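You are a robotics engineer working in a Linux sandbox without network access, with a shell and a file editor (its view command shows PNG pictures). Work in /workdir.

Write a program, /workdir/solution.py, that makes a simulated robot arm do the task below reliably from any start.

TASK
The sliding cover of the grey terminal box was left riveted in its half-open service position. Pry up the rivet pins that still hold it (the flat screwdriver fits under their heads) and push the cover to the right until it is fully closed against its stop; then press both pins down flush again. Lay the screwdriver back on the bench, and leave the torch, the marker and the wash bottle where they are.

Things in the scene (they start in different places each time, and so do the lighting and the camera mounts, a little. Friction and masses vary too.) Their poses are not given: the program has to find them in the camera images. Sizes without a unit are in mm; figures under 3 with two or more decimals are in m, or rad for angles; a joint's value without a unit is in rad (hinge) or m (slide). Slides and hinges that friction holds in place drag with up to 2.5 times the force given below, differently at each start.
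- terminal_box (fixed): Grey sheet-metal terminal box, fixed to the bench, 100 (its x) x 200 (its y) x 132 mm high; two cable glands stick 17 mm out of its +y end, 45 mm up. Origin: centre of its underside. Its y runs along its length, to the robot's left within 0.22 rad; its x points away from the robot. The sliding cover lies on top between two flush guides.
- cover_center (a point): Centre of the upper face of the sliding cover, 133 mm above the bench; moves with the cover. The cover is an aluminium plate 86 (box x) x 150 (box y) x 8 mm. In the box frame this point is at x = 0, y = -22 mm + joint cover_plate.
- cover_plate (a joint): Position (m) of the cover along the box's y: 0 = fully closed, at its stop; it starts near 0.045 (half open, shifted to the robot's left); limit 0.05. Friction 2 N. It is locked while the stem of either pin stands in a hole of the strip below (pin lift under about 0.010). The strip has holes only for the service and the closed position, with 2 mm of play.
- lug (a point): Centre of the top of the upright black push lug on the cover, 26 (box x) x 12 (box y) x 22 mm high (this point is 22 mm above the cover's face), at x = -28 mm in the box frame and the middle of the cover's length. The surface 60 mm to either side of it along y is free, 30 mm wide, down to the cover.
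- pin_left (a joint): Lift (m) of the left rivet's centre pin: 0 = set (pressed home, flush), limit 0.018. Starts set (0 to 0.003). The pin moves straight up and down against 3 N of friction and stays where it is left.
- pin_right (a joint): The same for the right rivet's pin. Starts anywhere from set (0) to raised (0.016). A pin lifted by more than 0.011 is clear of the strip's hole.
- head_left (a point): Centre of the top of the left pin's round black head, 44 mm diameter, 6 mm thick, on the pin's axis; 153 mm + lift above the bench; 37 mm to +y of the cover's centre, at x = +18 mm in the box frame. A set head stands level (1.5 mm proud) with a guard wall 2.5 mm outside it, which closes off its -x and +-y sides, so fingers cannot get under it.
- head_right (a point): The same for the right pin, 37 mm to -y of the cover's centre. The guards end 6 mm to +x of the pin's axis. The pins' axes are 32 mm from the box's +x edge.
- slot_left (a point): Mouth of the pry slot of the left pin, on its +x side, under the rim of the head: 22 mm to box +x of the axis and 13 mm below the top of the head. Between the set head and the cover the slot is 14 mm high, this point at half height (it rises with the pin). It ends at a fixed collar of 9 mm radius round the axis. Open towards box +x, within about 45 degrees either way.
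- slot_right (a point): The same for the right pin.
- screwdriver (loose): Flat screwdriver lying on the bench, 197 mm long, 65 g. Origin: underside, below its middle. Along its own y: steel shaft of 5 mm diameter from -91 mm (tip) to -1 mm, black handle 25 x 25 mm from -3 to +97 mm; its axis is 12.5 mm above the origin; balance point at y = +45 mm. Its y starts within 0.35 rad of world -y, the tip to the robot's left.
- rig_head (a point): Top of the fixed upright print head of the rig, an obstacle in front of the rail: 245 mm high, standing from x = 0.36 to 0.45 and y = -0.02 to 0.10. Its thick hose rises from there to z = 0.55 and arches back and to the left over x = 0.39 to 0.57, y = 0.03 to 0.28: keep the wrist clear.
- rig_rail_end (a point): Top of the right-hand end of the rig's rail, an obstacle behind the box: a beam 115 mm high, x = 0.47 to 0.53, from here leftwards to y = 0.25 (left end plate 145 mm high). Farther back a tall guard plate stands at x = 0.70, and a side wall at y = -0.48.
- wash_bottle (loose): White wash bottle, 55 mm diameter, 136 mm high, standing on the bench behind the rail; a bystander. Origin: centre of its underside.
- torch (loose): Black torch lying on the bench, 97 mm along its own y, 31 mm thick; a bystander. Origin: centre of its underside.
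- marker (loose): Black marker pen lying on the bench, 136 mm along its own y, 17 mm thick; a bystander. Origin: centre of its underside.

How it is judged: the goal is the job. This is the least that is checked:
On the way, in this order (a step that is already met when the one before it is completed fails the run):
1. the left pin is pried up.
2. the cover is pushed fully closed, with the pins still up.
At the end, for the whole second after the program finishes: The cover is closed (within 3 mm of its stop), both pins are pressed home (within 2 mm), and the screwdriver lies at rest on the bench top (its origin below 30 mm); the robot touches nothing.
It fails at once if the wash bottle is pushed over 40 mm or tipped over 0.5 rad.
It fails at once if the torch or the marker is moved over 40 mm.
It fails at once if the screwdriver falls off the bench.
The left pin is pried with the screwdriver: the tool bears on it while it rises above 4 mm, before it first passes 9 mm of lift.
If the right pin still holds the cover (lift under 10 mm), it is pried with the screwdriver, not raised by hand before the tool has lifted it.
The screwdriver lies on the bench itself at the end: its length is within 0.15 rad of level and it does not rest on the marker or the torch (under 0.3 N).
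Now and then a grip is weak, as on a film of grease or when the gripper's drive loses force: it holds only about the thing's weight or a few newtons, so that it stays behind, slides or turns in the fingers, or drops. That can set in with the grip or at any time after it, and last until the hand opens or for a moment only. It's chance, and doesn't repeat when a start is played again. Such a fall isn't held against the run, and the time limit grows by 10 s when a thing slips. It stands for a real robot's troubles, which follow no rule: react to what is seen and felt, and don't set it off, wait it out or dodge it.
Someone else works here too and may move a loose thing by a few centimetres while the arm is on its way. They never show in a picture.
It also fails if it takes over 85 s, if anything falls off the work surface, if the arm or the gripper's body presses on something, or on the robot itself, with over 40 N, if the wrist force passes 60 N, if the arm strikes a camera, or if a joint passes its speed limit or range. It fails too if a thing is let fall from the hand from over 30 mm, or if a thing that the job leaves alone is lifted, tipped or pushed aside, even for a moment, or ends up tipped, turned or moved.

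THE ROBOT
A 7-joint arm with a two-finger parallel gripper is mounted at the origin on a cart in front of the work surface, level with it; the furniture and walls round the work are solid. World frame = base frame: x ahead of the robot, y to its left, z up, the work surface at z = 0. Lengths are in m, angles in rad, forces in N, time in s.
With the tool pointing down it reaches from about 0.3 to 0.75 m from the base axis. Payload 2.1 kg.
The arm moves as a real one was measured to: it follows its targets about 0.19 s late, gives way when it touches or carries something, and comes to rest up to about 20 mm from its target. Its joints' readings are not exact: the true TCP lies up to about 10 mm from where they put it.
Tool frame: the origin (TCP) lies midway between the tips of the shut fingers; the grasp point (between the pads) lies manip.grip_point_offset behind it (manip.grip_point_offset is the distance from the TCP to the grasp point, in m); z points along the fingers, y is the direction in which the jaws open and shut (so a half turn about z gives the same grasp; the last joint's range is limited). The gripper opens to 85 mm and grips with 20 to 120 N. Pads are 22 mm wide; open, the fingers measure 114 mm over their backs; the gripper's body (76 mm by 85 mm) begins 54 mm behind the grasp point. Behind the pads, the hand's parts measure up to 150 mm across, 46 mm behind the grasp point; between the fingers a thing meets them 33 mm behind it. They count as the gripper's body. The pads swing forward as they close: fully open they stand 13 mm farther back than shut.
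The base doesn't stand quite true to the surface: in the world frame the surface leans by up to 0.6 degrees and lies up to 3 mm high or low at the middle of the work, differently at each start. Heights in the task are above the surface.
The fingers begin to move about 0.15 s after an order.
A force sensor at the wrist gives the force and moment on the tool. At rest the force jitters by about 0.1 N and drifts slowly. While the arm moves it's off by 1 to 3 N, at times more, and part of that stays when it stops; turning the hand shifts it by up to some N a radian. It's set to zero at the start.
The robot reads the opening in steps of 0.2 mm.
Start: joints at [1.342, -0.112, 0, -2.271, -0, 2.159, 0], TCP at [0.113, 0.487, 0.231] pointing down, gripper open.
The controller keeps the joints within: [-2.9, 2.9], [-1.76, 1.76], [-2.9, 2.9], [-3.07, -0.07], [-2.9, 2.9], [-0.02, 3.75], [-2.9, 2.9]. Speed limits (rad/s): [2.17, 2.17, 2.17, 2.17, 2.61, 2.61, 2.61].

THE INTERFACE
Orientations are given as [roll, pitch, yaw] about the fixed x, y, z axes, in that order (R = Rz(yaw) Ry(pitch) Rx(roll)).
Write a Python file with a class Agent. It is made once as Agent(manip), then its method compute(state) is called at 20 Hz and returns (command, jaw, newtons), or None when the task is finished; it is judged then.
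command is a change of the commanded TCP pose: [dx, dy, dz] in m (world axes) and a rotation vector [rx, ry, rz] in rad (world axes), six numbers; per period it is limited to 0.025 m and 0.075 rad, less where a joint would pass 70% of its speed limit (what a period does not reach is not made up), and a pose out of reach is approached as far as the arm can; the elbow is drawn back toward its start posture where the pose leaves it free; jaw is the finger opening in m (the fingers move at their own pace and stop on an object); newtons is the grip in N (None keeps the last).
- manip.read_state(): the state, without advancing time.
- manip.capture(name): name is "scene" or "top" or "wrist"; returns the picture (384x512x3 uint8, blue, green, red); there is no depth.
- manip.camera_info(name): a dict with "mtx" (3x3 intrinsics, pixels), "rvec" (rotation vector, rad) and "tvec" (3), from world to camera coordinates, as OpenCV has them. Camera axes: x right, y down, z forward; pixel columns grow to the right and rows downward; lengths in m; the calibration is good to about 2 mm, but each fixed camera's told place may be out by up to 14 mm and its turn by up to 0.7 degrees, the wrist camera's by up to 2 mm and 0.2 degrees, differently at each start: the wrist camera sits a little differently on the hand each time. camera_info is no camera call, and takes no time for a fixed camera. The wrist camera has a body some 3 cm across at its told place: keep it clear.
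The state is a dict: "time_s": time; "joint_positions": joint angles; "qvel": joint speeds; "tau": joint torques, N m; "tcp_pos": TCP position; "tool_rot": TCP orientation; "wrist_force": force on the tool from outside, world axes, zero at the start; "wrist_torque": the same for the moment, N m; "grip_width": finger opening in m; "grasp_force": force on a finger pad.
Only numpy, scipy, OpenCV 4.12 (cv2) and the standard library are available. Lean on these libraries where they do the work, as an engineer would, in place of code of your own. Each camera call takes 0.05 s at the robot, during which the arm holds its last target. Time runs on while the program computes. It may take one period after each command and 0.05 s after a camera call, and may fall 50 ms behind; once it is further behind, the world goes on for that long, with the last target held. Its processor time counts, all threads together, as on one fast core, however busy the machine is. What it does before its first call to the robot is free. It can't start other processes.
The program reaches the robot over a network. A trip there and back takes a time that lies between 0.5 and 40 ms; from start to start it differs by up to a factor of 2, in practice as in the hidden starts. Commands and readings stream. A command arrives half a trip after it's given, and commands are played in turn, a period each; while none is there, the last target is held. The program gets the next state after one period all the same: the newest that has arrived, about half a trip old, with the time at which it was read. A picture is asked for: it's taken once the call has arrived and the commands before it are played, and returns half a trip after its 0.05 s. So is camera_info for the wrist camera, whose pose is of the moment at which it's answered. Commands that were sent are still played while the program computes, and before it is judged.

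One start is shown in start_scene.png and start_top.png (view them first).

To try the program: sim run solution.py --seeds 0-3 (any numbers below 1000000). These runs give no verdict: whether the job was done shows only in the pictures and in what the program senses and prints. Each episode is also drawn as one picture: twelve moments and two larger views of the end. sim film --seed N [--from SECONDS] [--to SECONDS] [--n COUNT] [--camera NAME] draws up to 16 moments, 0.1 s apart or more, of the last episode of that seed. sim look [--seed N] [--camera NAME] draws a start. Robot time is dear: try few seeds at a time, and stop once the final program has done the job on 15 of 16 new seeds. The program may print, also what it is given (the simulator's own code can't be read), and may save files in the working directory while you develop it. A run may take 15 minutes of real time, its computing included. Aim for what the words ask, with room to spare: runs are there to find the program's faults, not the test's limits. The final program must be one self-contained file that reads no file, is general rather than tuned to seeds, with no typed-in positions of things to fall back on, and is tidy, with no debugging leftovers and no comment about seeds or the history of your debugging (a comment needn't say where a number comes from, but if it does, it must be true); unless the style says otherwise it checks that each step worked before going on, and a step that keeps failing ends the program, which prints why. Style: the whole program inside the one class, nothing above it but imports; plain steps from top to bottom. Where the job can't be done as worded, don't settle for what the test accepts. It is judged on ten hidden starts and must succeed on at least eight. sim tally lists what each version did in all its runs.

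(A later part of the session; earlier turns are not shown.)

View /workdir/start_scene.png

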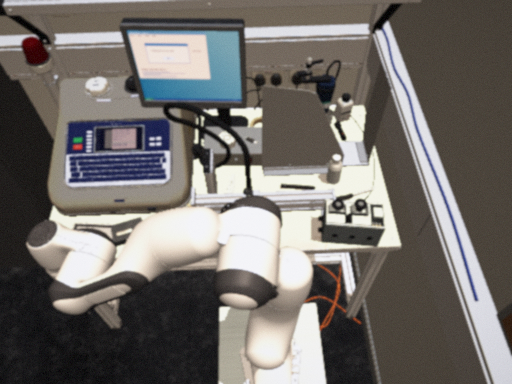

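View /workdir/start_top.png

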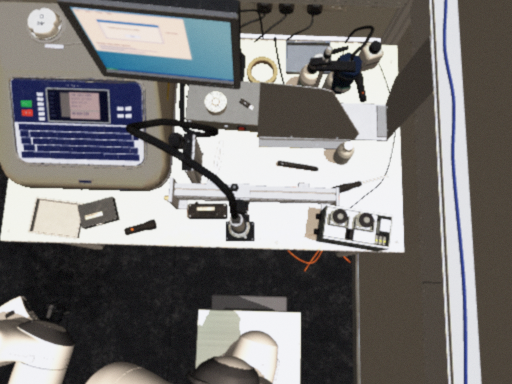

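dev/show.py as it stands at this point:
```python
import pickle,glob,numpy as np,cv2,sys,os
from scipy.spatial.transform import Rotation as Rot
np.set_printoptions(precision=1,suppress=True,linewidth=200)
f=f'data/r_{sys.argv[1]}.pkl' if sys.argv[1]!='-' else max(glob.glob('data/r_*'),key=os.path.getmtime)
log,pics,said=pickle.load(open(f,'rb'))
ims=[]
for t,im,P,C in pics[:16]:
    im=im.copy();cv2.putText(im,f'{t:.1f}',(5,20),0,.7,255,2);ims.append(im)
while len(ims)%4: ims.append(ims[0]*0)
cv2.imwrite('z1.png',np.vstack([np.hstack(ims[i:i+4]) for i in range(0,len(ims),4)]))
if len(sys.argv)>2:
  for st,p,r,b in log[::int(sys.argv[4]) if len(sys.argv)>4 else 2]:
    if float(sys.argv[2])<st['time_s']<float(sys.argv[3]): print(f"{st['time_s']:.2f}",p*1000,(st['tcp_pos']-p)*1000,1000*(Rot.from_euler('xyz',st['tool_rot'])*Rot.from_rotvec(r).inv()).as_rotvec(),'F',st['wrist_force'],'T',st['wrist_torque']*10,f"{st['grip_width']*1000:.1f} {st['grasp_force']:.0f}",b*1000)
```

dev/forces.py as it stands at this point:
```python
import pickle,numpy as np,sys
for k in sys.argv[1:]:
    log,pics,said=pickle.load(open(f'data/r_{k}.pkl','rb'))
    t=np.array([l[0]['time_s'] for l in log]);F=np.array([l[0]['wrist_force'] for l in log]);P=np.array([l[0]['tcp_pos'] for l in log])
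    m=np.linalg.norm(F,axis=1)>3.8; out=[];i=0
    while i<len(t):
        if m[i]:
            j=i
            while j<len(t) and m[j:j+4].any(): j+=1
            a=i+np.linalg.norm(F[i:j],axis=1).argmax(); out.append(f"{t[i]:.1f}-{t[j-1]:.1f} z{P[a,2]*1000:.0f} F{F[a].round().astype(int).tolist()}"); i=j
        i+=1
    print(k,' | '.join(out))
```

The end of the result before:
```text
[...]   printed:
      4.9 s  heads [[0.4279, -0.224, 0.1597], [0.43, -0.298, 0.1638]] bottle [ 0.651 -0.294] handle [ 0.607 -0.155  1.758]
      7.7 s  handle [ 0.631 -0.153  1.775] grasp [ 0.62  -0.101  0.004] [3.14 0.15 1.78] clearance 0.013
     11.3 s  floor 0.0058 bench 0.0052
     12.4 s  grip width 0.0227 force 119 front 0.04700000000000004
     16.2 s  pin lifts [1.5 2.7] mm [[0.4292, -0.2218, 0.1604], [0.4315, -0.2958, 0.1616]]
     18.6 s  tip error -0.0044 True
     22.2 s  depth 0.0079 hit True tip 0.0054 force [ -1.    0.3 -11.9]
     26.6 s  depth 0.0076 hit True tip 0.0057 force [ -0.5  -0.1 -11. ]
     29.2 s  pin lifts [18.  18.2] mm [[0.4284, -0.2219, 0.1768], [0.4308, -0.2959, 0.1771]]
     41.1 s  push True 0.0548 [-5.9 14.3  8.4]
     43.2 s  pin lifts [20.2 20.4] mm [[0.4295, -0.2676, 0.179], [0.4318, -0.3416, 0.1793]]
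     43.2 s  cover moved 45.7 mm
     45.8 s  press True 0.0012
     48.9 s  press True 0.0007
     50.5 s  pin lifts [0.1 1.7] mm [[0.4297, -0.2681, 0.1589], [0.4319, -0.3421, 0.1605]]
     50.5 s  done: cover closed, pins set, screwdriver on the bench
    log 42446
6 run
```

```bash
cd /workdir; python3 dev/show.py 8696 22.8 25 1 | cut -c1-140;  echo; python3 dev/show.py 748 20 25 2| cut -c1-150; python3 dev/show.py 748 35.5 38.5 3| cut -c1-150;  python3 dev/forces.py 20815 68110 8696 2556 748 42446
```

View /workdir/z1.png

```text
22.82 [ 559.4 -245.8  141.2] [-0.5  4.8  1.8] [-4.  -0.3 -3.9] F [ 0.2 -0.7 -1.2] T [ 3.4  3.7 -0.1] 22.9 117 [ 1.8 -0.6  5.2 -6.7 -7.7  0.3
22.87 [ 559.4 -245.8  141.2] [-1.5  2.1  0.8] [-3.7  0.4 -4.2] F [ 0.6 -1.3 -1.2] T [ 3.   3.2 -0.4] 22.9 117 [ 1.9 -0.6  5.2 -6.5 -7.7  0.5
22.92 [ 559.4 -245.8  141.2] [-2.3  0.6 -0. ] [-3.1  2.  -4.4] F [-0.3 -1.  -0.9] T [ 3.1  4.2 -0.2] 22.9 117 [ 2.  -0.6  5.2 -6.4 -7.8  0.7
22.97 [ 559.4 -245.8  141.2] [-2.6 -0.  -0.5] [-2.7  2.8 -4.3] F [ 0.1 -0.7 -0.9] T [ 3.5  3.8 -0.2] 22.9 117 [ 2.1 -0.6  5.2 -6.3 -7.9  0.9
23.02 [ 559.4 -245.8  141.2] [-2.5 -0.  -0.6] [-2.5  3.  -4.1] F [ 0.7  0.2 -1. ] T [4.7 3.2 0.1] 22.9 117 [ 2.2 -0.6  5.2 -6.2 -8.   1. ]
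23.07 [ 557.4 -245.8  141.2] [-0.4 -0.1 -0.5] [-2.6  2.8 -3.9] F [ 0.5 -0.5 -1. ] T [ 3.7  3.5 -0.1] 22.9 117 [ 2.3 -0.5  5.3 -6.1 -8.1  1.2
23.12 [ 555.4 -245.8  141.2] [ 1.8 -0.1 -0.4] [-2.6  2.5 -3.8] F [ 0.4 -0.  -0.8] T [4.2 3.4 0.1] 22.9 117 [ 2.4 -0.5  5.3 -6.  -8.2  1.3]
23.17 [ 553.4 -245.8  141.2] [ 3.9 -0.2 -0.2] [-2.6  2.1 -3.6] F [ 0.4 -0.5 -0.9] T [ 3.9  3.3 -0. ] 22.9 117 [ 2.5 -0.5  5.3 -5.9 -8.3  1.5
23.22 [ 551.4 -245.8  141.2] [ 6.  -0.2 -0.2] [-2.6  2.1 -3.3] F [ 0.4 -0.3 -0.6] T [ 3.9  3.4 -0.1] 22.9 117 [ 2.5 -0.5  5.3 -5.8 -8.4  1.6
23.27 [ 549.4 -245.8  141.2] [ 8.1 -0.1 -0.2] [-2.7  1.5 -2.8] F [ 0.4 -0.1 -0.6] T [ 4.2  3.3 -0. ] 22.9 117 [ 2.6 -0.5  5.3 -5.7 -8.4  1.7
23.32 [ 547.4 -245.8  141.2] [10.1 -0.  -0.4] [-2.7  0.7 -2.2] F [ 0.3 -0.1 -0.7] T [3.9 3.3 0. ] 22.9 117 [ 2.6 -0.5  5.3 -5.6 -8.5  1.8]
23.37 [ 545.4 -245.8  141.2] [11.9  0.2 -0.7] [-2.6  0.2 -1.5] F [ 0.5 -0.4 -0. ] T [3.8 3.4 0.1] 22.9 117 [ 2.5 -0.5  5.4 -5.5 -8.5  1.9]
23.42 [ 543.4 -245.8  141.2] [13.2  0.3 -1. ] [-2.5 -0.1 -0.8] F [ 1.  -0.2  0.2] T [3.7 3.4 0.2] 22.9 117 [ 2.4 -0.5  5.4 -5.4 -8.5  1.9]
23.47 [ 541.4 -245.8  141.2] [14.3  0.4 -1.1] [-2.3 -0.4 -0.3] F [1.  0.1 0.3] T [3.8 3.3 0.1] 22.9 117 [ 2.3 -0.6  5.4 -5.3 -8.5  1.9]
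23.52 [ 539.4 -245.8  141.2] [15.1  0.4 -1. ] [-2.2 -0.7 -0.1] F [0.8 0.2 0.1] T [3.8 3.2 0.1] 22.9 117 [ 2.2 -0.6  5.5 -5.2 -8.4  1.9]
23.57 [ 537.4 -245.8  141.2] [15.5  0.2 -0.9] [-2.1 -0.9 -0.1] F [ 0.6 -0.  -0.5] T [3.8 3.3 0.1] 22.9 117 [ 2.1 -0.6  5.5 -5.1 -8.4  1.9]
23.62 [ 536.4 -245.8  141.2] [14.9 -0.1 -0.7] [-2.1 -2.  -0.2] F [ 2.7 -0.5 -1. ] T [ 3.6 -4.1  1.4] 22.9 117 [ 1.9 -0.6  5.5 -5.  -8.3  1.9
23.67 [ 536.4 -245.8  141.2] [14.5 -0.4  0.1] [-2.9 -7.   0.6] F [ 3.  -0.7 -0.6] T [ 3.1 -4.4  1.6] 22.9 117 [ 1.8 -0.6  5.5 -4.9 -8.   1.9
23.72 [ 536.4 -245.8  141.2] [14.1 -0.7  1. ] [ -3.7 -11.2   1.4] F [ 2.3 -0.3  0.9] T [ 3.  -1.5  1. ] 22.9 117 [ 1.7 -0.5  5.5 -4.7 -7.6  
23.77 [ 536.4 -245.8  141.2] [11.9 -0.7  1. ] [ -3.2 -10.1   0.9] F [ 1.1 -0.4 -0.5] T [3.2 3.  0. ] 22.9 117 [ 1.6 -0.5  5.5 -4.6 -7.2  1.8
23.82 [ 536.4 -245.8  141.2] [ 9.1 -0.7  0.6] [-2.3 -7.9  0. ] F [ 0.5 -0.6 -0.4] T [3.  3.9 0.1] 22.9 117 [ 1.5 -0.5  5.4 -4.5 -6.9  1.8]
23.87 [ 536.4 -245.8  141.2] [ 6.7 -0.6  0.4] [-1.5 -6.2 -0.8] F [ 0.1 -0.1  0.2] T [ 3.4  4.2 -0. ] 22.9 117 [ 1.3 -0.5  5.4 -4.5 -6.6  1.8
23.92 [ 536.4 -245.8  142.7] [ 4.9 -0.4 -1.1] [-0.9 -5.2 -1.4] F [ 0.3 -0.1  0.2] T [ 3.6  4.  -0.1] 22.9 117 [ 1.2 -0.4  5.4 -4.4 -6.4  1.9
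23.97 [ 536.4 -245.8  144.2] [ 3.7 -0.1 -2.5] [-0.4 -4.6 -1.9] F [-0.1 -0.3 -0.3] T [ 3.6  4.  -0. ] 22.9 117 [ 1.1 -0.4  5.4 -4.4 -6.2  2. 
24.02 [ 536.4 -245.8  145.7] [ 2.8  0.3 -4. ] [-0.1 -4.1 -1.9] F [ 0.3 -0.3 -0.2] T [3.9 3.8 0. ] 22.9 117 [ 1.  -0.4  5.4 -4.4 -6.1  2. ]
24.07 [ 536.4 -245.8  147.2] [ 2.3  0.5 -5.5] [ 0.2 -3.7 -1.9] F [ 0.2 -0.7 -0.6] T [3.5 4.  0.1] 22.9 117 [ 0.9 -0.5  5.3 -4.4 -5.9  2.1]
24.12 [ 536.4 -245.8  148.7] [ 2.   0.6 -6.8] [ 0.2 -3.7 -1.7] F [ 0.3 -0.6 -0.7] T [4.  3.9 0.2] 22.9 117 [ 0.8 -0.5  5.3 -4.4 -5.8  2.2]
24.17 [ 536.4 -245.8  150.2] [ 1.9  0.7 -8. ] [ 0.1 -3.7 -1.5] F [ 0.2 -0.7 -0.7] T [3.8 3.8 0.1] 22.9 117 [ 0.7 -0.5  5.3 -4.4 -5.6  2.2]
24.22 [ 536.4 -245.8  151.7] [ 1.8  0.6 -9. ] [-0.1 -3.5 -1.3] F [ 0.3 -0.4 -0.8] T [4.  3.6 0. ] 22.9 117 [ 0.7 -0.5  5.4 -4.4 -5.5  2.3]
24.27 [ 536.4 -245.8  153.2] [ 1.6  0.6 -9.7] [-0.3 -3.2 -1.1] F [ 0.6 -0.6 -1.1] T [3.9 3.3 0. ] 22.9 117 [ 0.6 -0.6  5.5 -4.4 -5.4  2.3]
24.32 [ 536.4 -245.8  154.7] [  1.3   0.5 -10.2] [-0.6 -2.8 -0.9] F [ 0.3 -0.1 -1.1] T [4.  3.5 0. ] 22.9 117 [ 0.6 -0.6  5.6 -4.4 -5.2  2.4
24.37 [ 536.4 -245.8  156.2] [  1.1   0.5 -10.5] [-0.9 -2.5 -0.7] F [ 0.3 -0.3 -1.1] T [ 4.1  3.5 -0. ] 22.9 117 [ 0.5 -0.6  5.7 -4.4 -5.1  
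24.42 [ 536.4 -245.8  157.7] [  0.8   0.4 -10.6] [-1.3 -2.2 -0.6] F [ 0.7 -0.3 -0.9] T [ 4.1  3.4 -0. ] 22.9 117 [ 0.5 -0.6  5.8 -4.3 -5.1  
24.47 [ 536.4 -245.8  159.2] [  0.5   0.3 -10.6] [-1.8 -2.  -0.4] F [ 0.5 -0.1 -1.5] T [ 4.   3.6 -0. ] 22.9 117 [ 0.5 -0.6  6.  -4.2 -5.   
24.52 [ 536.4 -245.8  160.7] [  0.2   0.2 -10.4] [-2.3 -1.8 -0.3] F [ 0.4 -0.3 -2.3] T [ 5.2  2.5 -0.1] 22.9 116 [ 0.5 -0.6  6.1 -4.1 -4.9  
24.57 [ 536.4 -245.8  162.2] [  0.    0.2 -10.5] [-1.8 -2.  -1.5] F [ 1.   0.3 -4.5] T [ 7.3 -0.2 -0.2] 22.9 116 [ 0.4 -0.7  6.2 -4.1 -4.8  
24.62 [ 536.4 -245.8  163.7] [ -0.1   0.4 -11.3] [-0.9 -2.3 -2.7] F [ 1.1 -0.3 -5.3] T [ 6.5 -1.2  0.3] 22.9 116 [ 0.5 -0.7  6.3 -4.  -4.7  
24.67 [ 536.4 -245.8  165.2] [ -0.1   0.5 -12.6] [-0.2 -2.4 -2.9] F [ 1.3 -0.5 -5.6] T [ 6.  -1.6  0.3] 22.9 116 [ 0.5 -0.7  6.4 -4.  -4.6  
24.72 [ 536.4 -245.8  166.7] [ -0.1   0.5 -14.1] [ 0.3 -2.2 -2.7] F [ 1.4 -0.4 -5.9] T [ 6.  -1.9  0.5] 22.9 116 [ 0.5 -0.7  6.6 -4.  -4.5  
24.77 [ 536.4 -245.8  168.2] [ -0.1   0.6 -15.4] [ 0.9 -1.7 -2.8] F [ 1.4 -0.3 -6.3] T [ 6.5 -2.1  0.3] 22.9 116 [ 0.5 -0.7  6.7 -4.1 -4.5  
24.82 [ 536.4 -245.8  169.7] [ -0.1   0.6 -16.7] [ 1.6 -0.8 -3.1] F [ 1.6 -0.6 -6.9] T [ 6.6 -2.4  0.4] 22.9 116 [ 0.5 -0.8  6.8 -4.1 -4.4  
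24.87 [ 536.4 -245.8  171.2] [ -0.2   0.7 -17.9] [ 2.3  0.2 -3.3] F [ 1.6 -0.7 -7.9] T [ 6.9 -2.8  0.3] 22.9 116 [ 0.5 -0.8  6.9 -4.2 -4.5  
24.92 [ 536.4 -245.8  172.7] [ -0.2   0.8 -19. ] [ 2.9  1.1 -3.4] F [ 1.3 -0.4 -8.3] T [ 6.6 -3.   0.5] 22.9 116 [ 0.5 -0.8  7.  -4.3 -4.5  
24.97 [ 536.4 -245.8  174.2] [ -0.2   0.9 -19.9] [ 3.2  1.9 -3.2] F [ 1.3 -0.6 -8. ] T [ 6.5 -2.9  0.4] 22.9 116 [ 0.5 -0.9  7.2 -4.5 -4.6  

20.09 [ 551.4 -172.6  150.1] [ 0.9  0.8 -5.6] [ 1.3 -0.5 -4.7] F [ 0.6 -0.1 -0.5] T [3.9 1.6 0.4] 23.5 113 [ 0.8  0.1  5.4 -6.6 -7.9  1. ]
20.19 [ 551.4 -172.6  153.1] [ 1.3  0.8 -7.4] [ 0.7 -2.4 -4.1] F [ 0.3 -0.1 -0.3] T [ 4.1  3.6 -0. ] 23.5 113 [ 0.8  0.   5.4 -6.6 -7.8  1.4]
20.29 [ 551.4 -172.6  156.1] [ 1.7  0.4 -8.6] [-0.4 -4.9 -2.9] F [-0.1 -0.1 -0.7] T [4.1 3.6 0.1] 23.5 113 [ 0.6 -0.   5.4 -6.6 -7.5  1.6]
20.39 [ 551.4 -172.6  159.1] [ 1.6 -0.1 -9.1] [-1.8 -5.9 -2. ] F [-0.2 -0.3 -0.5] T [ 3.9  3.7 -0. ] 23.5 113 [ 0.5 -0.   5.5 -6.5 -7.   1.8]
20.49 [ 551.4 -172.6  162.1] [ 1.3 -0.1 -9.6] [-2.4 -6.2 -2.4] F [ 0.2 -0.1 -2.7] T [ 6.4  0.9 -0.2] 23.5 113 [ 0.4 -0.   5.7 -6.3 -6.5  2. ]
20.59 [ 551.4 -172.6  165.1] [  1.2   0.6 -11.5] [-1.5 -5.9 -2. ] F [ 0.4 -0.6 -4.3] T [ 5.1 -0.6  0.6] 23.5 113 [ 0.3 -0.   5.9 -6.2 -6.   2.1]
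20.69 [ 551.4 -172.6  168.1] [  1.1   0.9 -14. ] [-0.5 -5.6 -1.2] F [ 0.7 -0.5 -5.2] T [ 5.9 -1.9  0.7] 23.5 113 [ 0.2 -0.1  6.2 -6.1 -5.6  2.3]
20.79 [ 551.4 -172.6  171.1] [  1.    1.1 -16.2] [ 1.  -4.9 -1.7] F [ 1.1 -0.2 -6.4] T [ 7.  -3.1  0.6] 23.5 113 [ 0.1 -0.2  6.4 -6.2 -5.2  2.4]
20.89 [ 551.4 -172.6  174.1] [  0.9   1.4 -18.3] [ 2.6 -3.7 -2.4] F [ 1.1 -0.4 -8. ] T [ 7.3 -4.4  0.8] 23.5 113 [ 0.  -0.3  6.7 -6.3 -4.8  2.6]
20.99 [ 551.4 -172.6  177.1] [  0.9   1.5 -20.1] [ 3.3 -2.5 -2.3] F [ 1.  -0.5 -8.1] T [ 7.2 -4.4  0.8] 23.5 113 [-0.  -0.4  6.9 -6.6 -4.6  2.8]
21.09 [ 551.4 -172.6  180.1] [  0.9   1.5 -21. ] [ 3.7 -1.2 -2.6] F [ 0.5 -0.4 -8.6] T [ 7.4 -4.1  0.6] 23.5 113 [-0.1 -0.6  7.1 -6.9 -4.5  3. ]
21.19 [ 551.4 -172.6  183.1] [  0.8   1.4 -21.1] [ 3.7 -0.3 -2.8] F [ 1.  -0.5 -7.8] T [ 7.6 -4.2  0.6] 23.5 113 [-0.2 -0.7  7.4 -7.2 -4.5  3.2]
21.29 [ 551.4 -172.6  186.1] [  0.8   1.3 -20.8] [ 3.3  0.1 -2.8] F [ 0.8 -0.2 -8.6] T [ 7.7 -4.1  0.6] 23.5 113 [-0.2 -0.8  7.6 -7.4 -4.5  3.4]
21.39 [ 551.4 -172.6  189.1] [  0.8   1.3 -20.3] [ 3.   0.1 -2.9] F [ 1.1 -0.3 -8.1] T [ 7.8 -4.3  0.5] 23.5 113 [-0.3 -0.9  7.9 -7.7 -4.5  3.6]
21.49 [ 551.4 -172.6  190.9] [  0.7   1.2 -18.7] [ 2.7  0.  -2.9] F [-0.   0.  -8.9] T [ 9.3 -3.4 -0.1] 23.5 113 [-0.4 -1.   8.1 -7.9 -4.5  3.9]
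21.59 [ 551.4 -172.6  190.9] [  0.4   1.7 -16.6] [ 3.9  0.4 -3.3] F [ 1.4 -1.  -8.2] T [ 4.9 -4.6  1.9] 22.7 116 [-0.4 -1.1  8.3 -8.2 -4.5  4.2]
21.69 [ 552.1 -172.6  171.4] [-0.2  1.7  5. ] [ 4.3 -0.3 -4. ] F [  1.1   0.1 -11.3] T [10.1 -7.2  0.5] 22.7 115 [ 1.   0.   5.3 -6.6 -7.8  0.5]
21.79 [ 553.2 -172.6  164.9] [-1.4  1.9 11.1] [ 4.6 -0.  -3.9] F [ 2.  -0.9 -9. ] T [ 7.2 -8.2  1.1] 22.7 116 [ 1.  -0.1  5.3 -7.  -7.8  0.8]
21.89 [ 553.4 -172.6  163.7] [-0.9  1.1  8.2] [ 2.5 -3.9 -0.5] F [ 0.6 -0.7 -0.9] T [4.5 1.3 0.2] 22.7 117 [ 0.9 -0.2  5.4 -7.3 -7.6  0.9]
21.99 [ 554.7 -172.6  163.7] [-2.7 -0.4  3.9] [-0.9 -1.3  0.9] F [-0.2 -0.2 -0.3] T [ 3.8  3.8 -0.1] 22.7 117 [ 0.9 -0.2  5.5 -7.3 -7.4  0.9]
22.09 [ 562.5 -172.6  163.7] [-10.9  -0.6   2. ] [-0.7  1.6  1.2] F [-0.1 -0.2 -0.9] T [ 3.9  3.5 -0.1] 22.7 117 [ 1.1 -0.2  5.4 -7.2 -7.5  0.8]
22.19 [ 571.8 -172.6  163.7] [-19.8   0.2   2. ] [-0.8  1.5  2.7] F [-0.8 -0.3 -0.6] T [ 3.7  4.2 -0.1] 22.7 117 [ 1.1 -0.2  5.4 -7.2 -7.5  0.8]
22.29 [ 576.4 -172.6  163.7] [-21.1   1.7   2.5] [-1.  -1.3  3.9] F [-0.6 -1.  -0.4] T [ 4.1  4.5 -0.2] 22.7 117 [ 1.1 -0.2  5.4 -7.2 -7.5  0.8]
22.39 [ 576.1 -174.9  163. ] [-13.8   5.1   4. ] [-2.  -6.1  5.6] F [-0.  -0.4 -0.1] T [ 4.1  3.8 -0. ] 22.7 117 [ 1.2 -0.3  5.3 -7.1 -7.3  0.5]
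22.49 [ 575.1 -181.   161.4] [-5.5 11.   5.7] [-3.1 -9.   7.5] F [ 0.3  0.1 -0.3] T [4.5 3.  0.3] 22.7 117 [ 1.4 -0.5  5.  -6.9 -6.6 -0. ]
22.59 [ 573.8 -190.   158.9] [ 0.1 17.6  6.7] [-3.7 -9.8  5.6] F [ 0.2 -0.2  0.1] T [4.4 3.2 0.2] 22.7 117 [ 1.4 -0.5  5.  -6.9 -6.6 -0. ]
22.69 [ 572.1 -200.7  156. ] [ 2.5 23.9  7.4] [-4.5 -7.   1.4] F [ 0.7  0.2 -0.7] T [4.5 3.4 0.1] 22.7 117 [ 1.4 -0.5  5.  -6.9 -6.6 -0. ]
22.79 [ 570.4 -212.2  152.9] [ 3.  28.7  8.2] [-4.8 -2.4 -0.5] F [ 0.3  0.3 -0.3] T [4.5 3.6 0.1] 22.7 117 [ 1.4 -0.5  5.  -6.9 -6.6 -0. ]
22.89 [ 568.7 -223.5  149.8] [ 3.1 30.7  9. ] [-4.5 -1.1 -1.1] F [-0.4  1.   0.4] T [4.6 3.6 0.2] 22.7 117 [ 1.4 -0.5  5.  -6.9 -6.6 -0. ]
22.99 [ 567.2 -233.5  147.1] [ 2.6 29.2  9.2] [-4.2 -1.  -1.6] F [-0.2 -0.4 -0.2] T [4.3 3.5 0.1] 22.7 117 [ 1.4 -0.5  5.  -6.9 -6.6 -0. ]
23.09 [ 566.  -241.1  145. ] [ 1.5 24.6  8.3] [-4.1 -1.  -2.3] F [-0.6 -0.   0. ] T [ 3.9  3.7 -0.1] 22.7 117 [ 1.4 -0.5  5.  -6.9 -6.6 -0. ]
23.19 [ 565.4 -245.5  143.8] [ 0.1 17.4  6.4] [-4.  -0.8 -3. ] F [-0.1 -0.  -0.5] T [ 3.7  3.8 -0.1] 22.7 117 [ 1.4 -0.5  5.  -6.9 -6.6 -0. ]
23.29 [ 565.3 -246.1  143.6] [-1.4  8.5  3.7] [-4.  -0.4 -3.6] F [-0.6 -1.1 -1. ] T [ 3.5  3.8 -0.1] 22.7 117 [ 1.5 -0.5  5.  -6.7 -6.6  0.1]
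23.39 [ 565.3 -246.1  143.6] [-2.6  2.2  1.4] [-3.6  1.2 -4.1] F [-0.9 -0.8 -0.7] T [ 3.3  4.2 -0.2] 22.7 117 [ 1.8 -0.5  4.9 -6.4 -6.6  0.4]
23.49 [ 565.3 -246.1  143.6] [-2.7  0.1  0.2] [-2.9  2.9 -4.1] F [-0.6 -0.7 -1. ] T [ 3.4  3.9 -0.1] 22.7 117 [ 2.  -0.5  4.9 -6.2 -6.9  0.8]
23.59 [ 563.3 -246.1  143.6] [-0.1 -0.  -0. ] [-2.7  2.8 -3.8] F [-0.2 -0.3 -0.8] T [ 3.8  3.7 -0.1] 22.7 117 [ 2.2 -0.5  4.9 -6.  -7.1  1.1]
23.69 [ 559.3 -246.1  143.6] [ 4.2 -0.1  0.2] [-2.6  2.3 -3.4] F [ 0.1 -0.2 -0.8] T [4.  3.5 0.1] 22.7 117 [ 2.3 -0.5  4.9 -5.7 -7.3  1.4]
23.79 [ 555.3 -246.1  143.6] [ 8.4 -0.1  0.2] [-2.7  1.3 -2.5] F [ 0.3 -0.2 -0.6] T [4.1 3.3 0.1] 22.7 117 [ 2.4 -0.5  4.8 -5.5 -7.4  1.6]
23.89 [ 551.3 -246.1  143.6] [12.   0.2 -0.4] [-2.6  0.3 -1.4] F [ 0.2 -0.2 -0.7] T [4.  3.4 0.2] 22.7 117 [ 2.3 -0.5  4.9 -5.3 -7.4  1.7]
23.99 [ 547.3 -246.1  143.6] [14.2  0.4 -1.1] [-2.3 -0.1 -0.5] F [ 0.1 -0.2  0.2] T [3.6 3.6 0.1] 22.7 117 [ 2.1 -0.5  4.9 -5.1 -7.4  1.8]
24.09 [ 543.3 -246.1  143.6] [15.2  0.1 -0.8] [-2.1 -0.6 -0.3] F [ 0.4 -0.3  0.2] T [3.8 3.5 0.1] 22.7 117 [ 1.9 -0.5  5.  -5.  -7.4  1.8]
24.19 [ 542.3 -246.1  143.6] [14.4 -0.4  0.3] [-2.9 -7.4  0. ] F [ 3.6 -0.3 -0.1] T [ 4.1 -5.   1.5] 22.7 117 [ 1.6 -0.5  5.  -4.8 -7.   1.8]
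24.29 [ 560.2 -246.1  143.6] [-4.2 -0.4  1.8] [ -4.3 -15.7   1.7] F [ 1.7 -0.1  1.4] T [3.2 1.  0.6] 22.7 117 [ 2.1 -0.5  4.8 -5.7 -6.   0.8]
24.39 [ 566.1 -246.1  143.6] [-14.1  -0.    1.2] [ -2.7 -11.3   0.4] F [-1.9 -0.9 -0.5] T [ 3.3  6.9 -0.6] 22.7 117 [ 2.3 -0.5  4.6 -5.5 -5.1  0.8]
24.49 [ 567.3 -246.1  144.8] [-14.3   0.1   0.4] [-2.6 -7.6  0.7] F [-0.8 -0.7 -0.6] T [ 3.9  4.4 -0.2] 22.7 117 [ 2.5 -0.5  4.5 -5.3 -4.4  0.7]
24.59 [ 567.3 -246.1  153.3] [-10.4   0.2  -7.3] [-3.7 -6.1  2.9] F [-0.4 -0.2 -0.7] T [4.  3.8 0. ] 22.7 117 [ 2.8 -0.5  4.4 -5.  -3.9  0.6]
24.69 [ 567.3 -246.1  167.7] [ -6.4   0.2 -21.2] [-4.5 -4.8  4.9] F [ 0.3 -0.8 -0.6] T [4.1 3.  0.1] 22.7 117 [ 2.8 -0.5  4.4 -5.  -3.9  0.6]
24.79 [ 567.3 -246.1  185.4] [ -4.6  -0.  -36. ] [-4.2 -2.3  3.3] F [-0.1 -0.5 -0.8] T [4.3 4.  0. ] 22.7 117 [ 2.8 -0.5  4.4 -5.  -3.9  0.6]
24.89 [ 567.3 -246.1  203.8] [ -2.6  -1.1 -47.3] [-3.9  0.5  0.1] F [-0.1 -0.7 -1.5] T [ 4.2  3.7 -0. ] 22.7 117 [ 2.8 -0.5  4.4 -5.  -3.9  0.6]
24.99 [ 567.3 -246.1  220.2] [ -1.   -2.4 -50.8] [-3.8  2.9 -1.8] F [-0.1 -0.7 -1.6] T [4.1 3.6 0. ] 22.7 117 [ 2.8 -0.5  4.4 -5.  -3.9  0.6]
35.56 [ 570.2 -348.6    5. ] [-1.4  0.5 -0.6] [ 1.9  3.2 -0.3] F [-2.2  1.3  5.6] T [3.  8.3 0.6] 44.1 3 [ 5.3 -1.9  5.1 -9.1 -9.3 -0. ]
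35.71 [ 570.2 -348.6    8.4] [-1.3  0.5 -3.8] [ 1.9  2.9 -0.3] F [-2.5  1.4  3.6] T [3.1 8.7 0.7] 44.1 2 [ 5.4 -1.9  5.1 -9.4 -9.7 -0. ]
35.86 [ 570.2 -348.6    8.4] [-0.9  0.1 -2.8] [ 0.9  1.7 -0.3] F [-0.4 -0.2  0. ] T [-1.2  3.7  0. ] 44.1 0 [ 5.6 -2.   5.1 -9.5 -9.9  0. ]
36.01 [ 570.2 -348.6    8.4] [-0.4 -0.2 -2.2] [ 0.2  0.6 -0.4] F [-0.2  0.1 -0.2] T [-1.2  3.4  0. ] 44.1 0 [  5.6  -1.9   5.3  -9.5 -10.    0.1]
36.16 [ 570.2 -348.6    8.4] [-0.3 -0.3 -2. ] [-0.1  0.3 -0.4] F [-0.1 -0.2  0. ] T [-1.3  3.7 -0. ] 41.6 0 [  5.7  -1.9   5.6  -9.5 -10.1   0.1]
36.31 [ 570.2 -348.6    8.4] [ 0.5 -0.9  0.3] [-1.9 -2.  -0.3] F [-0.3 -0.4  0.5] T [-1.5  3.4 -0. ] 23.3 113 [  5.7  -1.8   5.7  -9.4 -10.    0.2]
36.46 [ 570.2 -348.6    8.4] [ 1.1 -1.4  2. ] [-3.1 -3.7 -0.3] F [-0.7  0.8  2.3] T [1.3 3.1 0.5] 22.1 118 [ 5.6 -1.7  5.5 -9.1 -9.6  0.2]
36.61 [ 570.2 -348.6    8.4] [ 1.1 -1.4  2.1] [-3.2 -3.8 -0.2] F [-0.5 -0.   1.7] T [-0.8  3.6  0.1] 24.8 14 [ 5.4 -1.5  5.3 -8.7 -9.2  0.2]
36.86 [ 570.2 -348.6   18.2] [ 1.1 -1.4 -7.7] [-3.2 -3.8 -0.2] F [-0.4  0.2  0.5] T [-0.8  3.8  0.2] 24.8 14 [ 5.3 -1.3  5.  -8.3 -8.7  0.2]
37.01 [ 570.2 -348.6   44. ] [  0.5  -0.7 -33.3] [-0.7 -1.2  0.6] F [-0.3  0.2 -0.7] T [-1.4  4.   0.1] 24.8 14 [ 5.3 -1.3  5.  -8.3 -8.7  0.2]
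37.16 [ 570.2 -348.6   80.5] [  0.5   0.5 -61.9] [4.1 2.3 4.1] F [ 0.1 -0.3 -1.7] T [-1.6  4.3  0.1] 24.8 13 [ 5.3 -1.3  5.  -8.3 -8.7  0.2]
37.31 [ 570.2 -348.6  122.4] [  2.    0.8 -78.3] [6.6 3.6 7.6] F [-0.4  0.5 -1.6] T [-1.7  3.9 -0. ] 21.9 122 [ 5.3 -1.3  5.  -8.3 -8.7  0.2]
37.46 [ 570.2 -339.9  164.3] [  2.3  -7.7 -79.9] [7.5 4.2 9.1] F [-0.6  0.4 -2. ] T [-1.7  3.7 -0.1] 21.9 122 [ 5.3 -1.3  5.  -8.3 -8.7  0.2]
37.61 [ 570.2 -339.9  200.8] [  1.1  -6.2 -70.1] [7.7 4.  8.9] F [-0.2 -0.8 -0.1] T [-2.4  3.3 -0.1] 21.9 122 [ 5.3 -1.3  5.  -8.3 -8.7  0.2]
37.76 [ 570.2 -339.9  226.7] [  0.3  -1.6 -51.6] [8.4 3.2 8.4] F [0.4 1.2 0.3] T [-1.2  3.8  0.1] 21.9 122 [ 5.3 -1.3  5.  -8.3 -8.7  0.2]
37.91 [ 570.2 -339.9  236.5] [  0.8   0.2 -24.4] [7.6 0.6 8.4] F [-0.2  0.4  1.8] T [-1.4  3.5  0. ] 21.9 122 [ 5.3 -1.3  5.  -8.3 -8.7  0.2]
38.06 [ 569.1 -338.1  236.5] [ 2.  -1.2 -2.1] [ 1.6 -6.5 32.5] F [ 0.  -0.1  1.3] T [-2.1  2.1 -0.4] 21.9 122 [ 5.2 -1.4  4.8 -8.8 -8.5 -0.4]
38.21 [ 566.  -333.   236.5] [ 5.4 -7.3  3.3] [ -9.9 -17.3  92.9] F [-0.1  0.   0.2] T [-1.7  3.6  0. ] 21.9 122 [ 5.2 -1.4  4.7 -8.8 -8.2 -0.6]
38.36 [ 561.2 -325.2  236.5] [  8.5 -13.6   0.3] [-12.  -17.7 161.3] F [-0.2 -0.3 -0. ] T [-1.8  4.1  0.1] 21.9 122 [ 5.2 -1.4  4.7 -8.8 -8.2 -0.6]
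20815 10.1-10.3 z4 F[-6, 3, 9] | 10.8-10.8 z5 F[3, 0, 3] | 19.5-20.7 z169 F[3, -3, -14] | 27.3-27.4 z6 F[-2, 2, 8] | 33.5-33.5 z147 F[0, 3, 3] | 33.7-34.3 z148 F[-2, 18, 8] | 37.9-39.1 z158 F[-6, 7, 21] | 40.9-42.1 z158 F[-6, 8, 26]
68110 9.8-10.3 z9 F[-4, 2, 8] | 10.9-10.9 z10 F[-3, 2, 13] | 19.8-21.1 z179 F[3, 1, -12] | 24.2-25.5 z179 F[2, 1, -11] | 37.4-39.2 z149 F[-1, 19, 7] | 42.7-43.9 z160 F[-7, 6, 24] | 45.7-46.9 z159 F[-7, 7, 24]
8696 10.2-10.4 z2 F[-3, 1, 6] | 20.1-21.3 z174 F[2, 0, -11] | 24.6-25.8 z173 F[1, -1, -11] | 32.5-32.5 z5 F[-1, 1, 6] | 38.0-38.0 z140 F[3, 2, -1] | 39.3-39.9 z140 F[0, 18, 6] | 43.4-44.6 z152 F[-7, 6, 21] | 46.4-47.5 z153 F[-8, 8, 28]
2556 10.6-10.9 z2 F[-3, 1, 7] | 11.4-11.4 z4 F[-3, 1, 2] | 20.2-21.4 z174 F[3, -2, -12] | 24.5-25.8 z175 F[2, -1, -12] | 32.3-32.4 z5 F[-1, 1, 4] | 37.5-39.3 z151 F[-7, 17, 10] | 42.8-44.0 z158 F[-7, 5, 23] | 45.8-47.0 z158 F[-6, 7, 24]
748 10.4-10.6 z4 F[-4, 2, 6] | 11.1-11.1 z5 F[-3, 2, 13] | 20.6-21.8 z177 F[2, 0, -12] | 29.7-30.0 z8 F[-3, 2, 9] | 35.4-35.7 z4 F[-3, 1, 7] | 36.3-36.3 z7 F[-3, 1, 11] | 48.0-48.1 z25 F[-3, 2, 10] | 48.5-49.0 z25 F[-2, 1, 11] | 54.2-54.5 z2 F[-6, 4, 12] | 64.2-65.4 z169 F[2, 0, -12] | 78.0-78.0 z145 F[-1, 4, 1] | 78.2-79.6 z145 F[-2, 17, 7] | 83.2-84.2 z154 F[-7, 5, 23] | 86.0-87.2 z155 F[-7, 7, 22]
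42446 11.2-11.5 z4 F[-6, 3, 10] | 11.9-11.9 z5 F[4, 2, 3] | 21.2-22.4 z175 F[-1, 0, -14] | 25.6-26.8 z175 F[-1, 0, -13] | 33.8-34.1 z7 F[-5, 0, 14] | 39.5-41.3 z151 F[-6, 17, 9] | 44.9-46.0 z160 F[-7, 7, 20] | 47.8-49.0 z159 F[-7, 8, 23]
```

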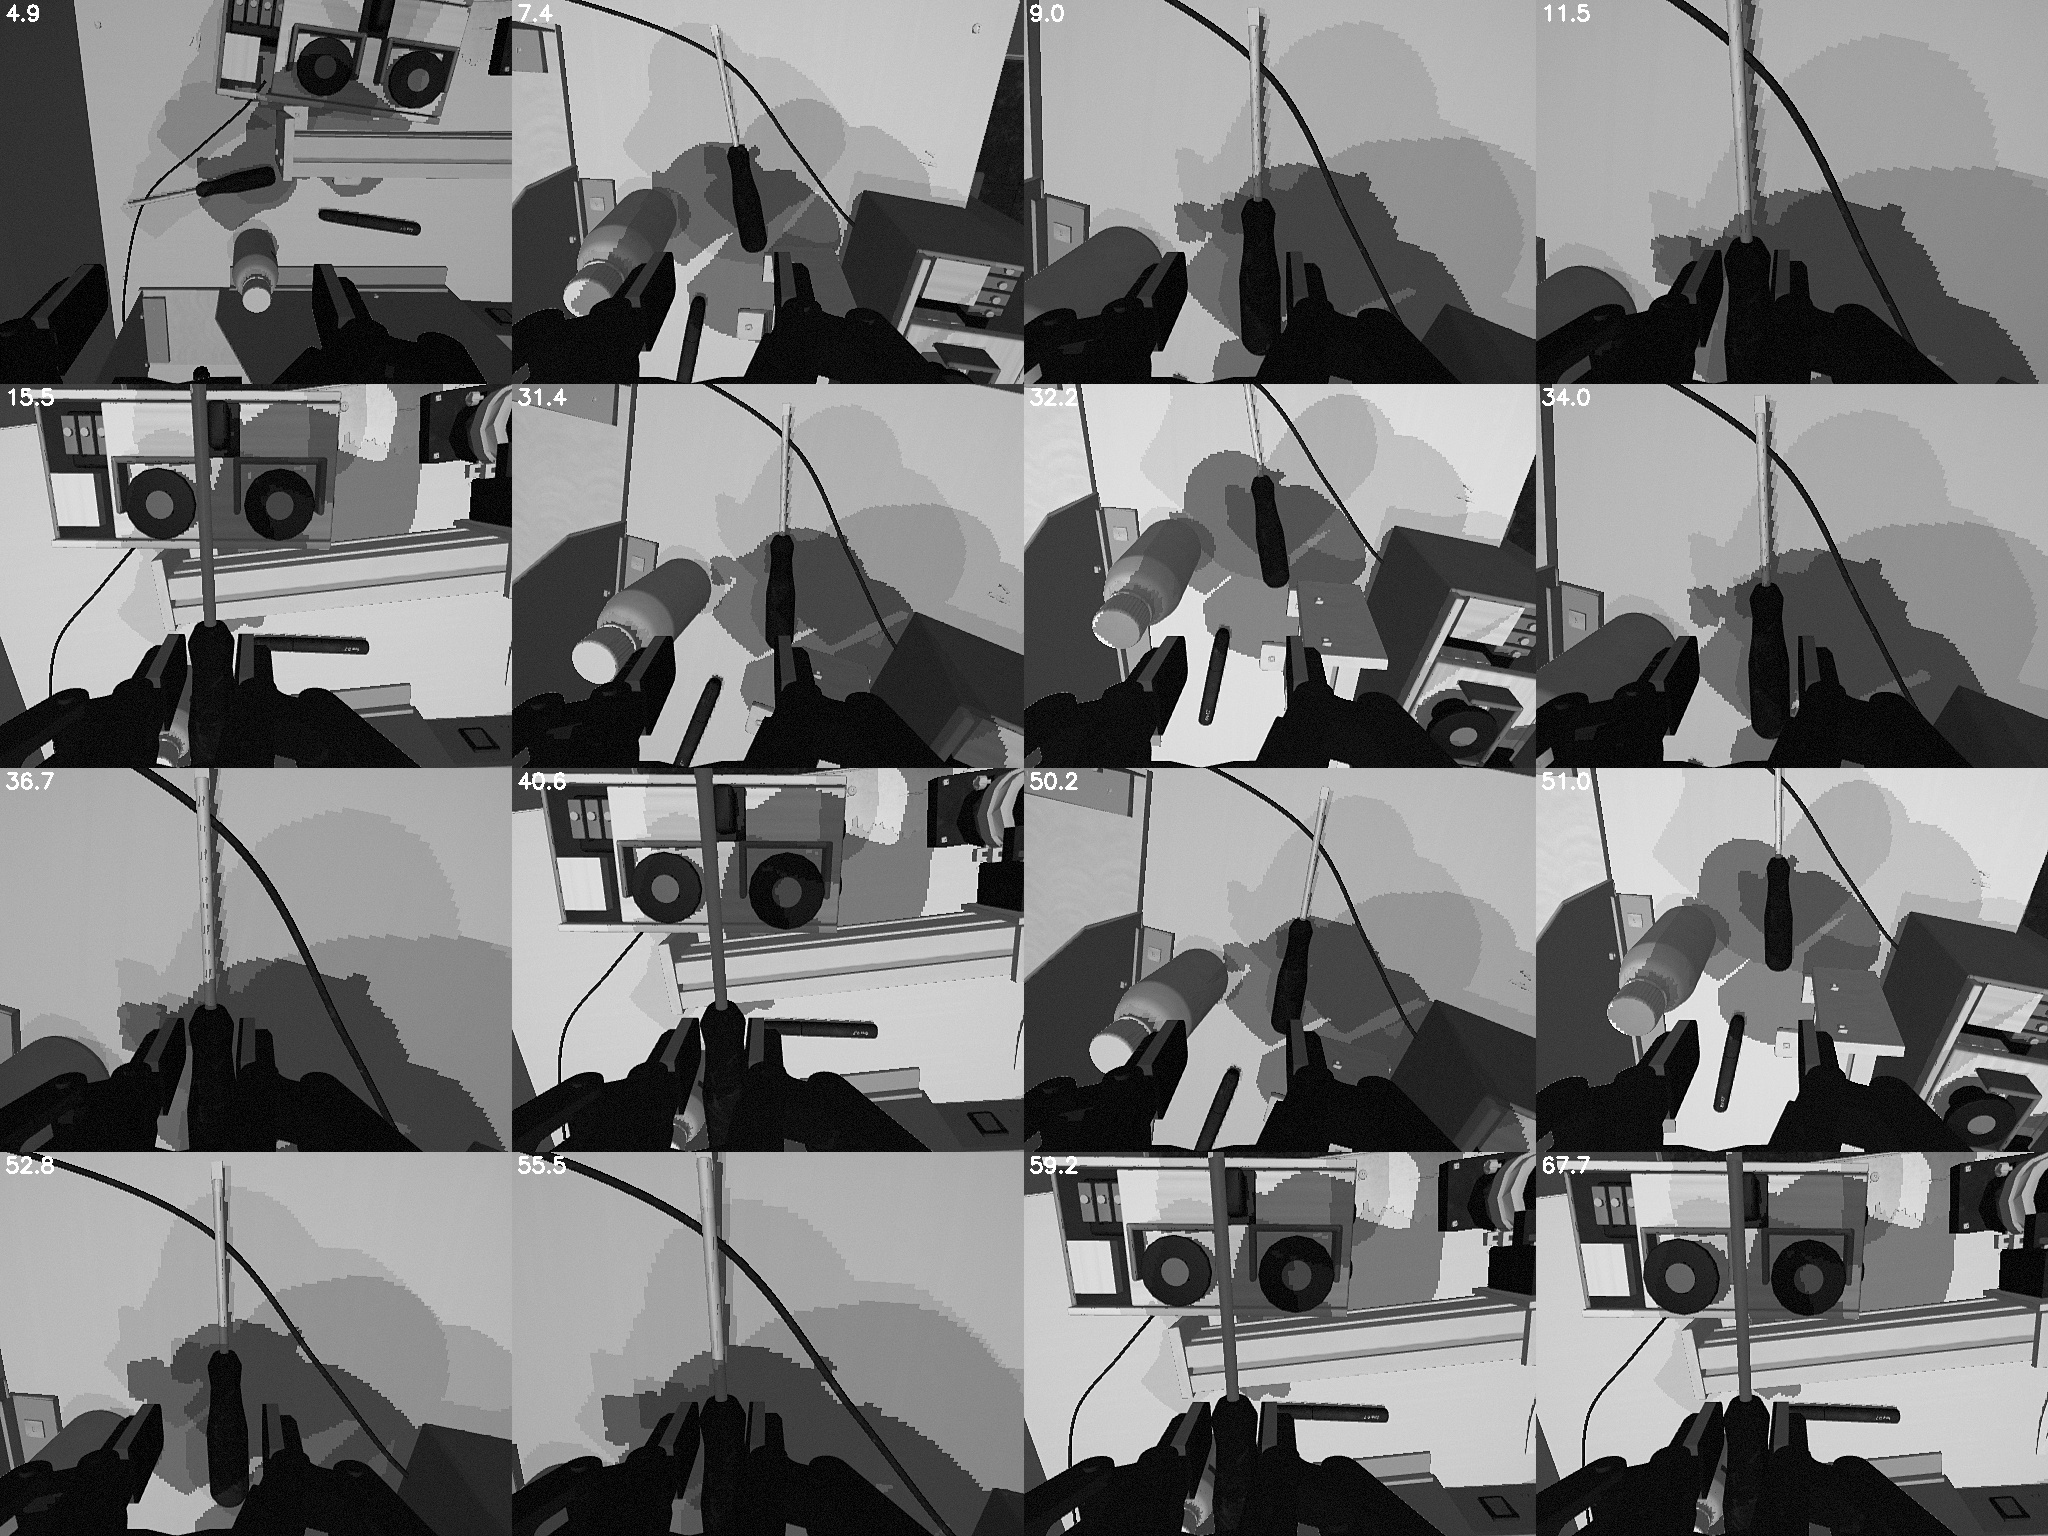

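```bash
cd /workdir; cat > dev/gap.py <<'E'
import pickle,numpy as np,sys,glob
from scipy.spatial.transform import Rotation as Rot
for f in ([f'data/r_{k}.pkl' for k in sys.argv[1:]] or glob.glob('data/r_*')):
    log,pics,said=pickle.load(open(f,'rb'))
    t=np.array([l[0]['time_s'] for l in log]);F=np.array([l[0]['wrist_force'] for l in log]);G=np.array([l[1] for l in log])
    Z=np.array([l[0]['tcp_pos'][2]+Rot.from_euler('xyz',l[0]['tool_rot']).apply([-.105,0,0])[2] for l in log])
    o=[]
    for ts,s in said:
        if s.startswith('pin lifts') and not o: o.append(s[:22])
        if s.startswith('tip error'): o.append(s[10:17])
        if s.startswith('depth'):
            j=np.searchsorted(t,ts)-1;i=j
            while G[i,2]-G[i-1,2]<1e-6: i-=1
            while G[i,2]-G[i-1,2]>1e-6: i-=1
            k=i+np.argmax(F[i:j,2]<np.median(F[i-3:i+6,2])-1.5)
            o.append(f"gap {1000*(Z[k]-Z[i-6:i].mean()):.1f} (Fz {F[i-12:i,2].max()-np.median(F[i-22:i-14,2]):.1f})")
    print(f,o)
E
python3 dev/gap.py
```

```text
data/r_42446.pkl ['pin lifts [1.5 2.7] mm', '-0.0044', 'gap 9.9 (Fz 0.8)', 'gap 8.5 (Fz 0.2)']
data/r_5437.pkl ['pin lifts [ 1.5 10.1] ', '-0.0023', 'gap 10.4 (Fz 0.9)', 'gap 14.7 (Fz 0.6)']
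data/r_48915.pkl ['pin lifts [1.5 7.6] mm', '-0.0021', 'gap 8.8 (Fz 0.7)', 'gap 10.2 (Fz 0.8)']
data/r_68110.pkl ['pin lifts [1.5 2.1] mm', '-0.0047', 'gap 10.4 (Fz 0.9)', 'gap 10.0 (Fz 0.5)']
data/r_42133.pkl ['pin lifts [ 1.5 10.1] ', '-0.0055', 'gap 10.4 (Fz 0.5)', 'gap 13.5 (Fz 0.6)']
data/r_748.pkl ['pin lifts [1.5 0.5] mm', '-0.0050', 'gap 10.0 (Fz 0.7)', '-0.0162', '-0.0047', 'gap 8.6 (Fz 0.8)']
data/r_31013.pkl ['pin lifts [ 1.5 15.9] ', '-0.0018', 'gap 9.9 (Fz 0.4)']
data/r_8696.pkl ['pin lifts [1.5 1.5] mm', '-0.0033', 'gap 10.0 (Fz 0.6)', 'gap 9.4 (Fz 1.8)']
data/r_2556.pkl ['pin lifts [1.5 3.4] mm', '-0.0030', 'gap 9.9 (Fz 1.1)', 'gap 9.9 (Fz 0.4)']
data/r_1295.pkl ['pin lifts [ 1.5 15.4] ', '-0.0024', 'gap 8.9 (Fz 0.8)']
data/r_1313.pkl ['pin lifts [ 1.5 11.7] ', '-0.0029', 'gap 9.4 (Fz 0.9)', 'gap 10.4 (Fz 0.3)', '-0.0029', 'gap 13.5 (Fz 0.5)', 'gap 11.0 (Fz 0.1)']
data/r_20815.pkl ['pin lifts [ 1.5 17.3] ', '-0.0022', 'gap 8.8 (Fz 0.7)']
```

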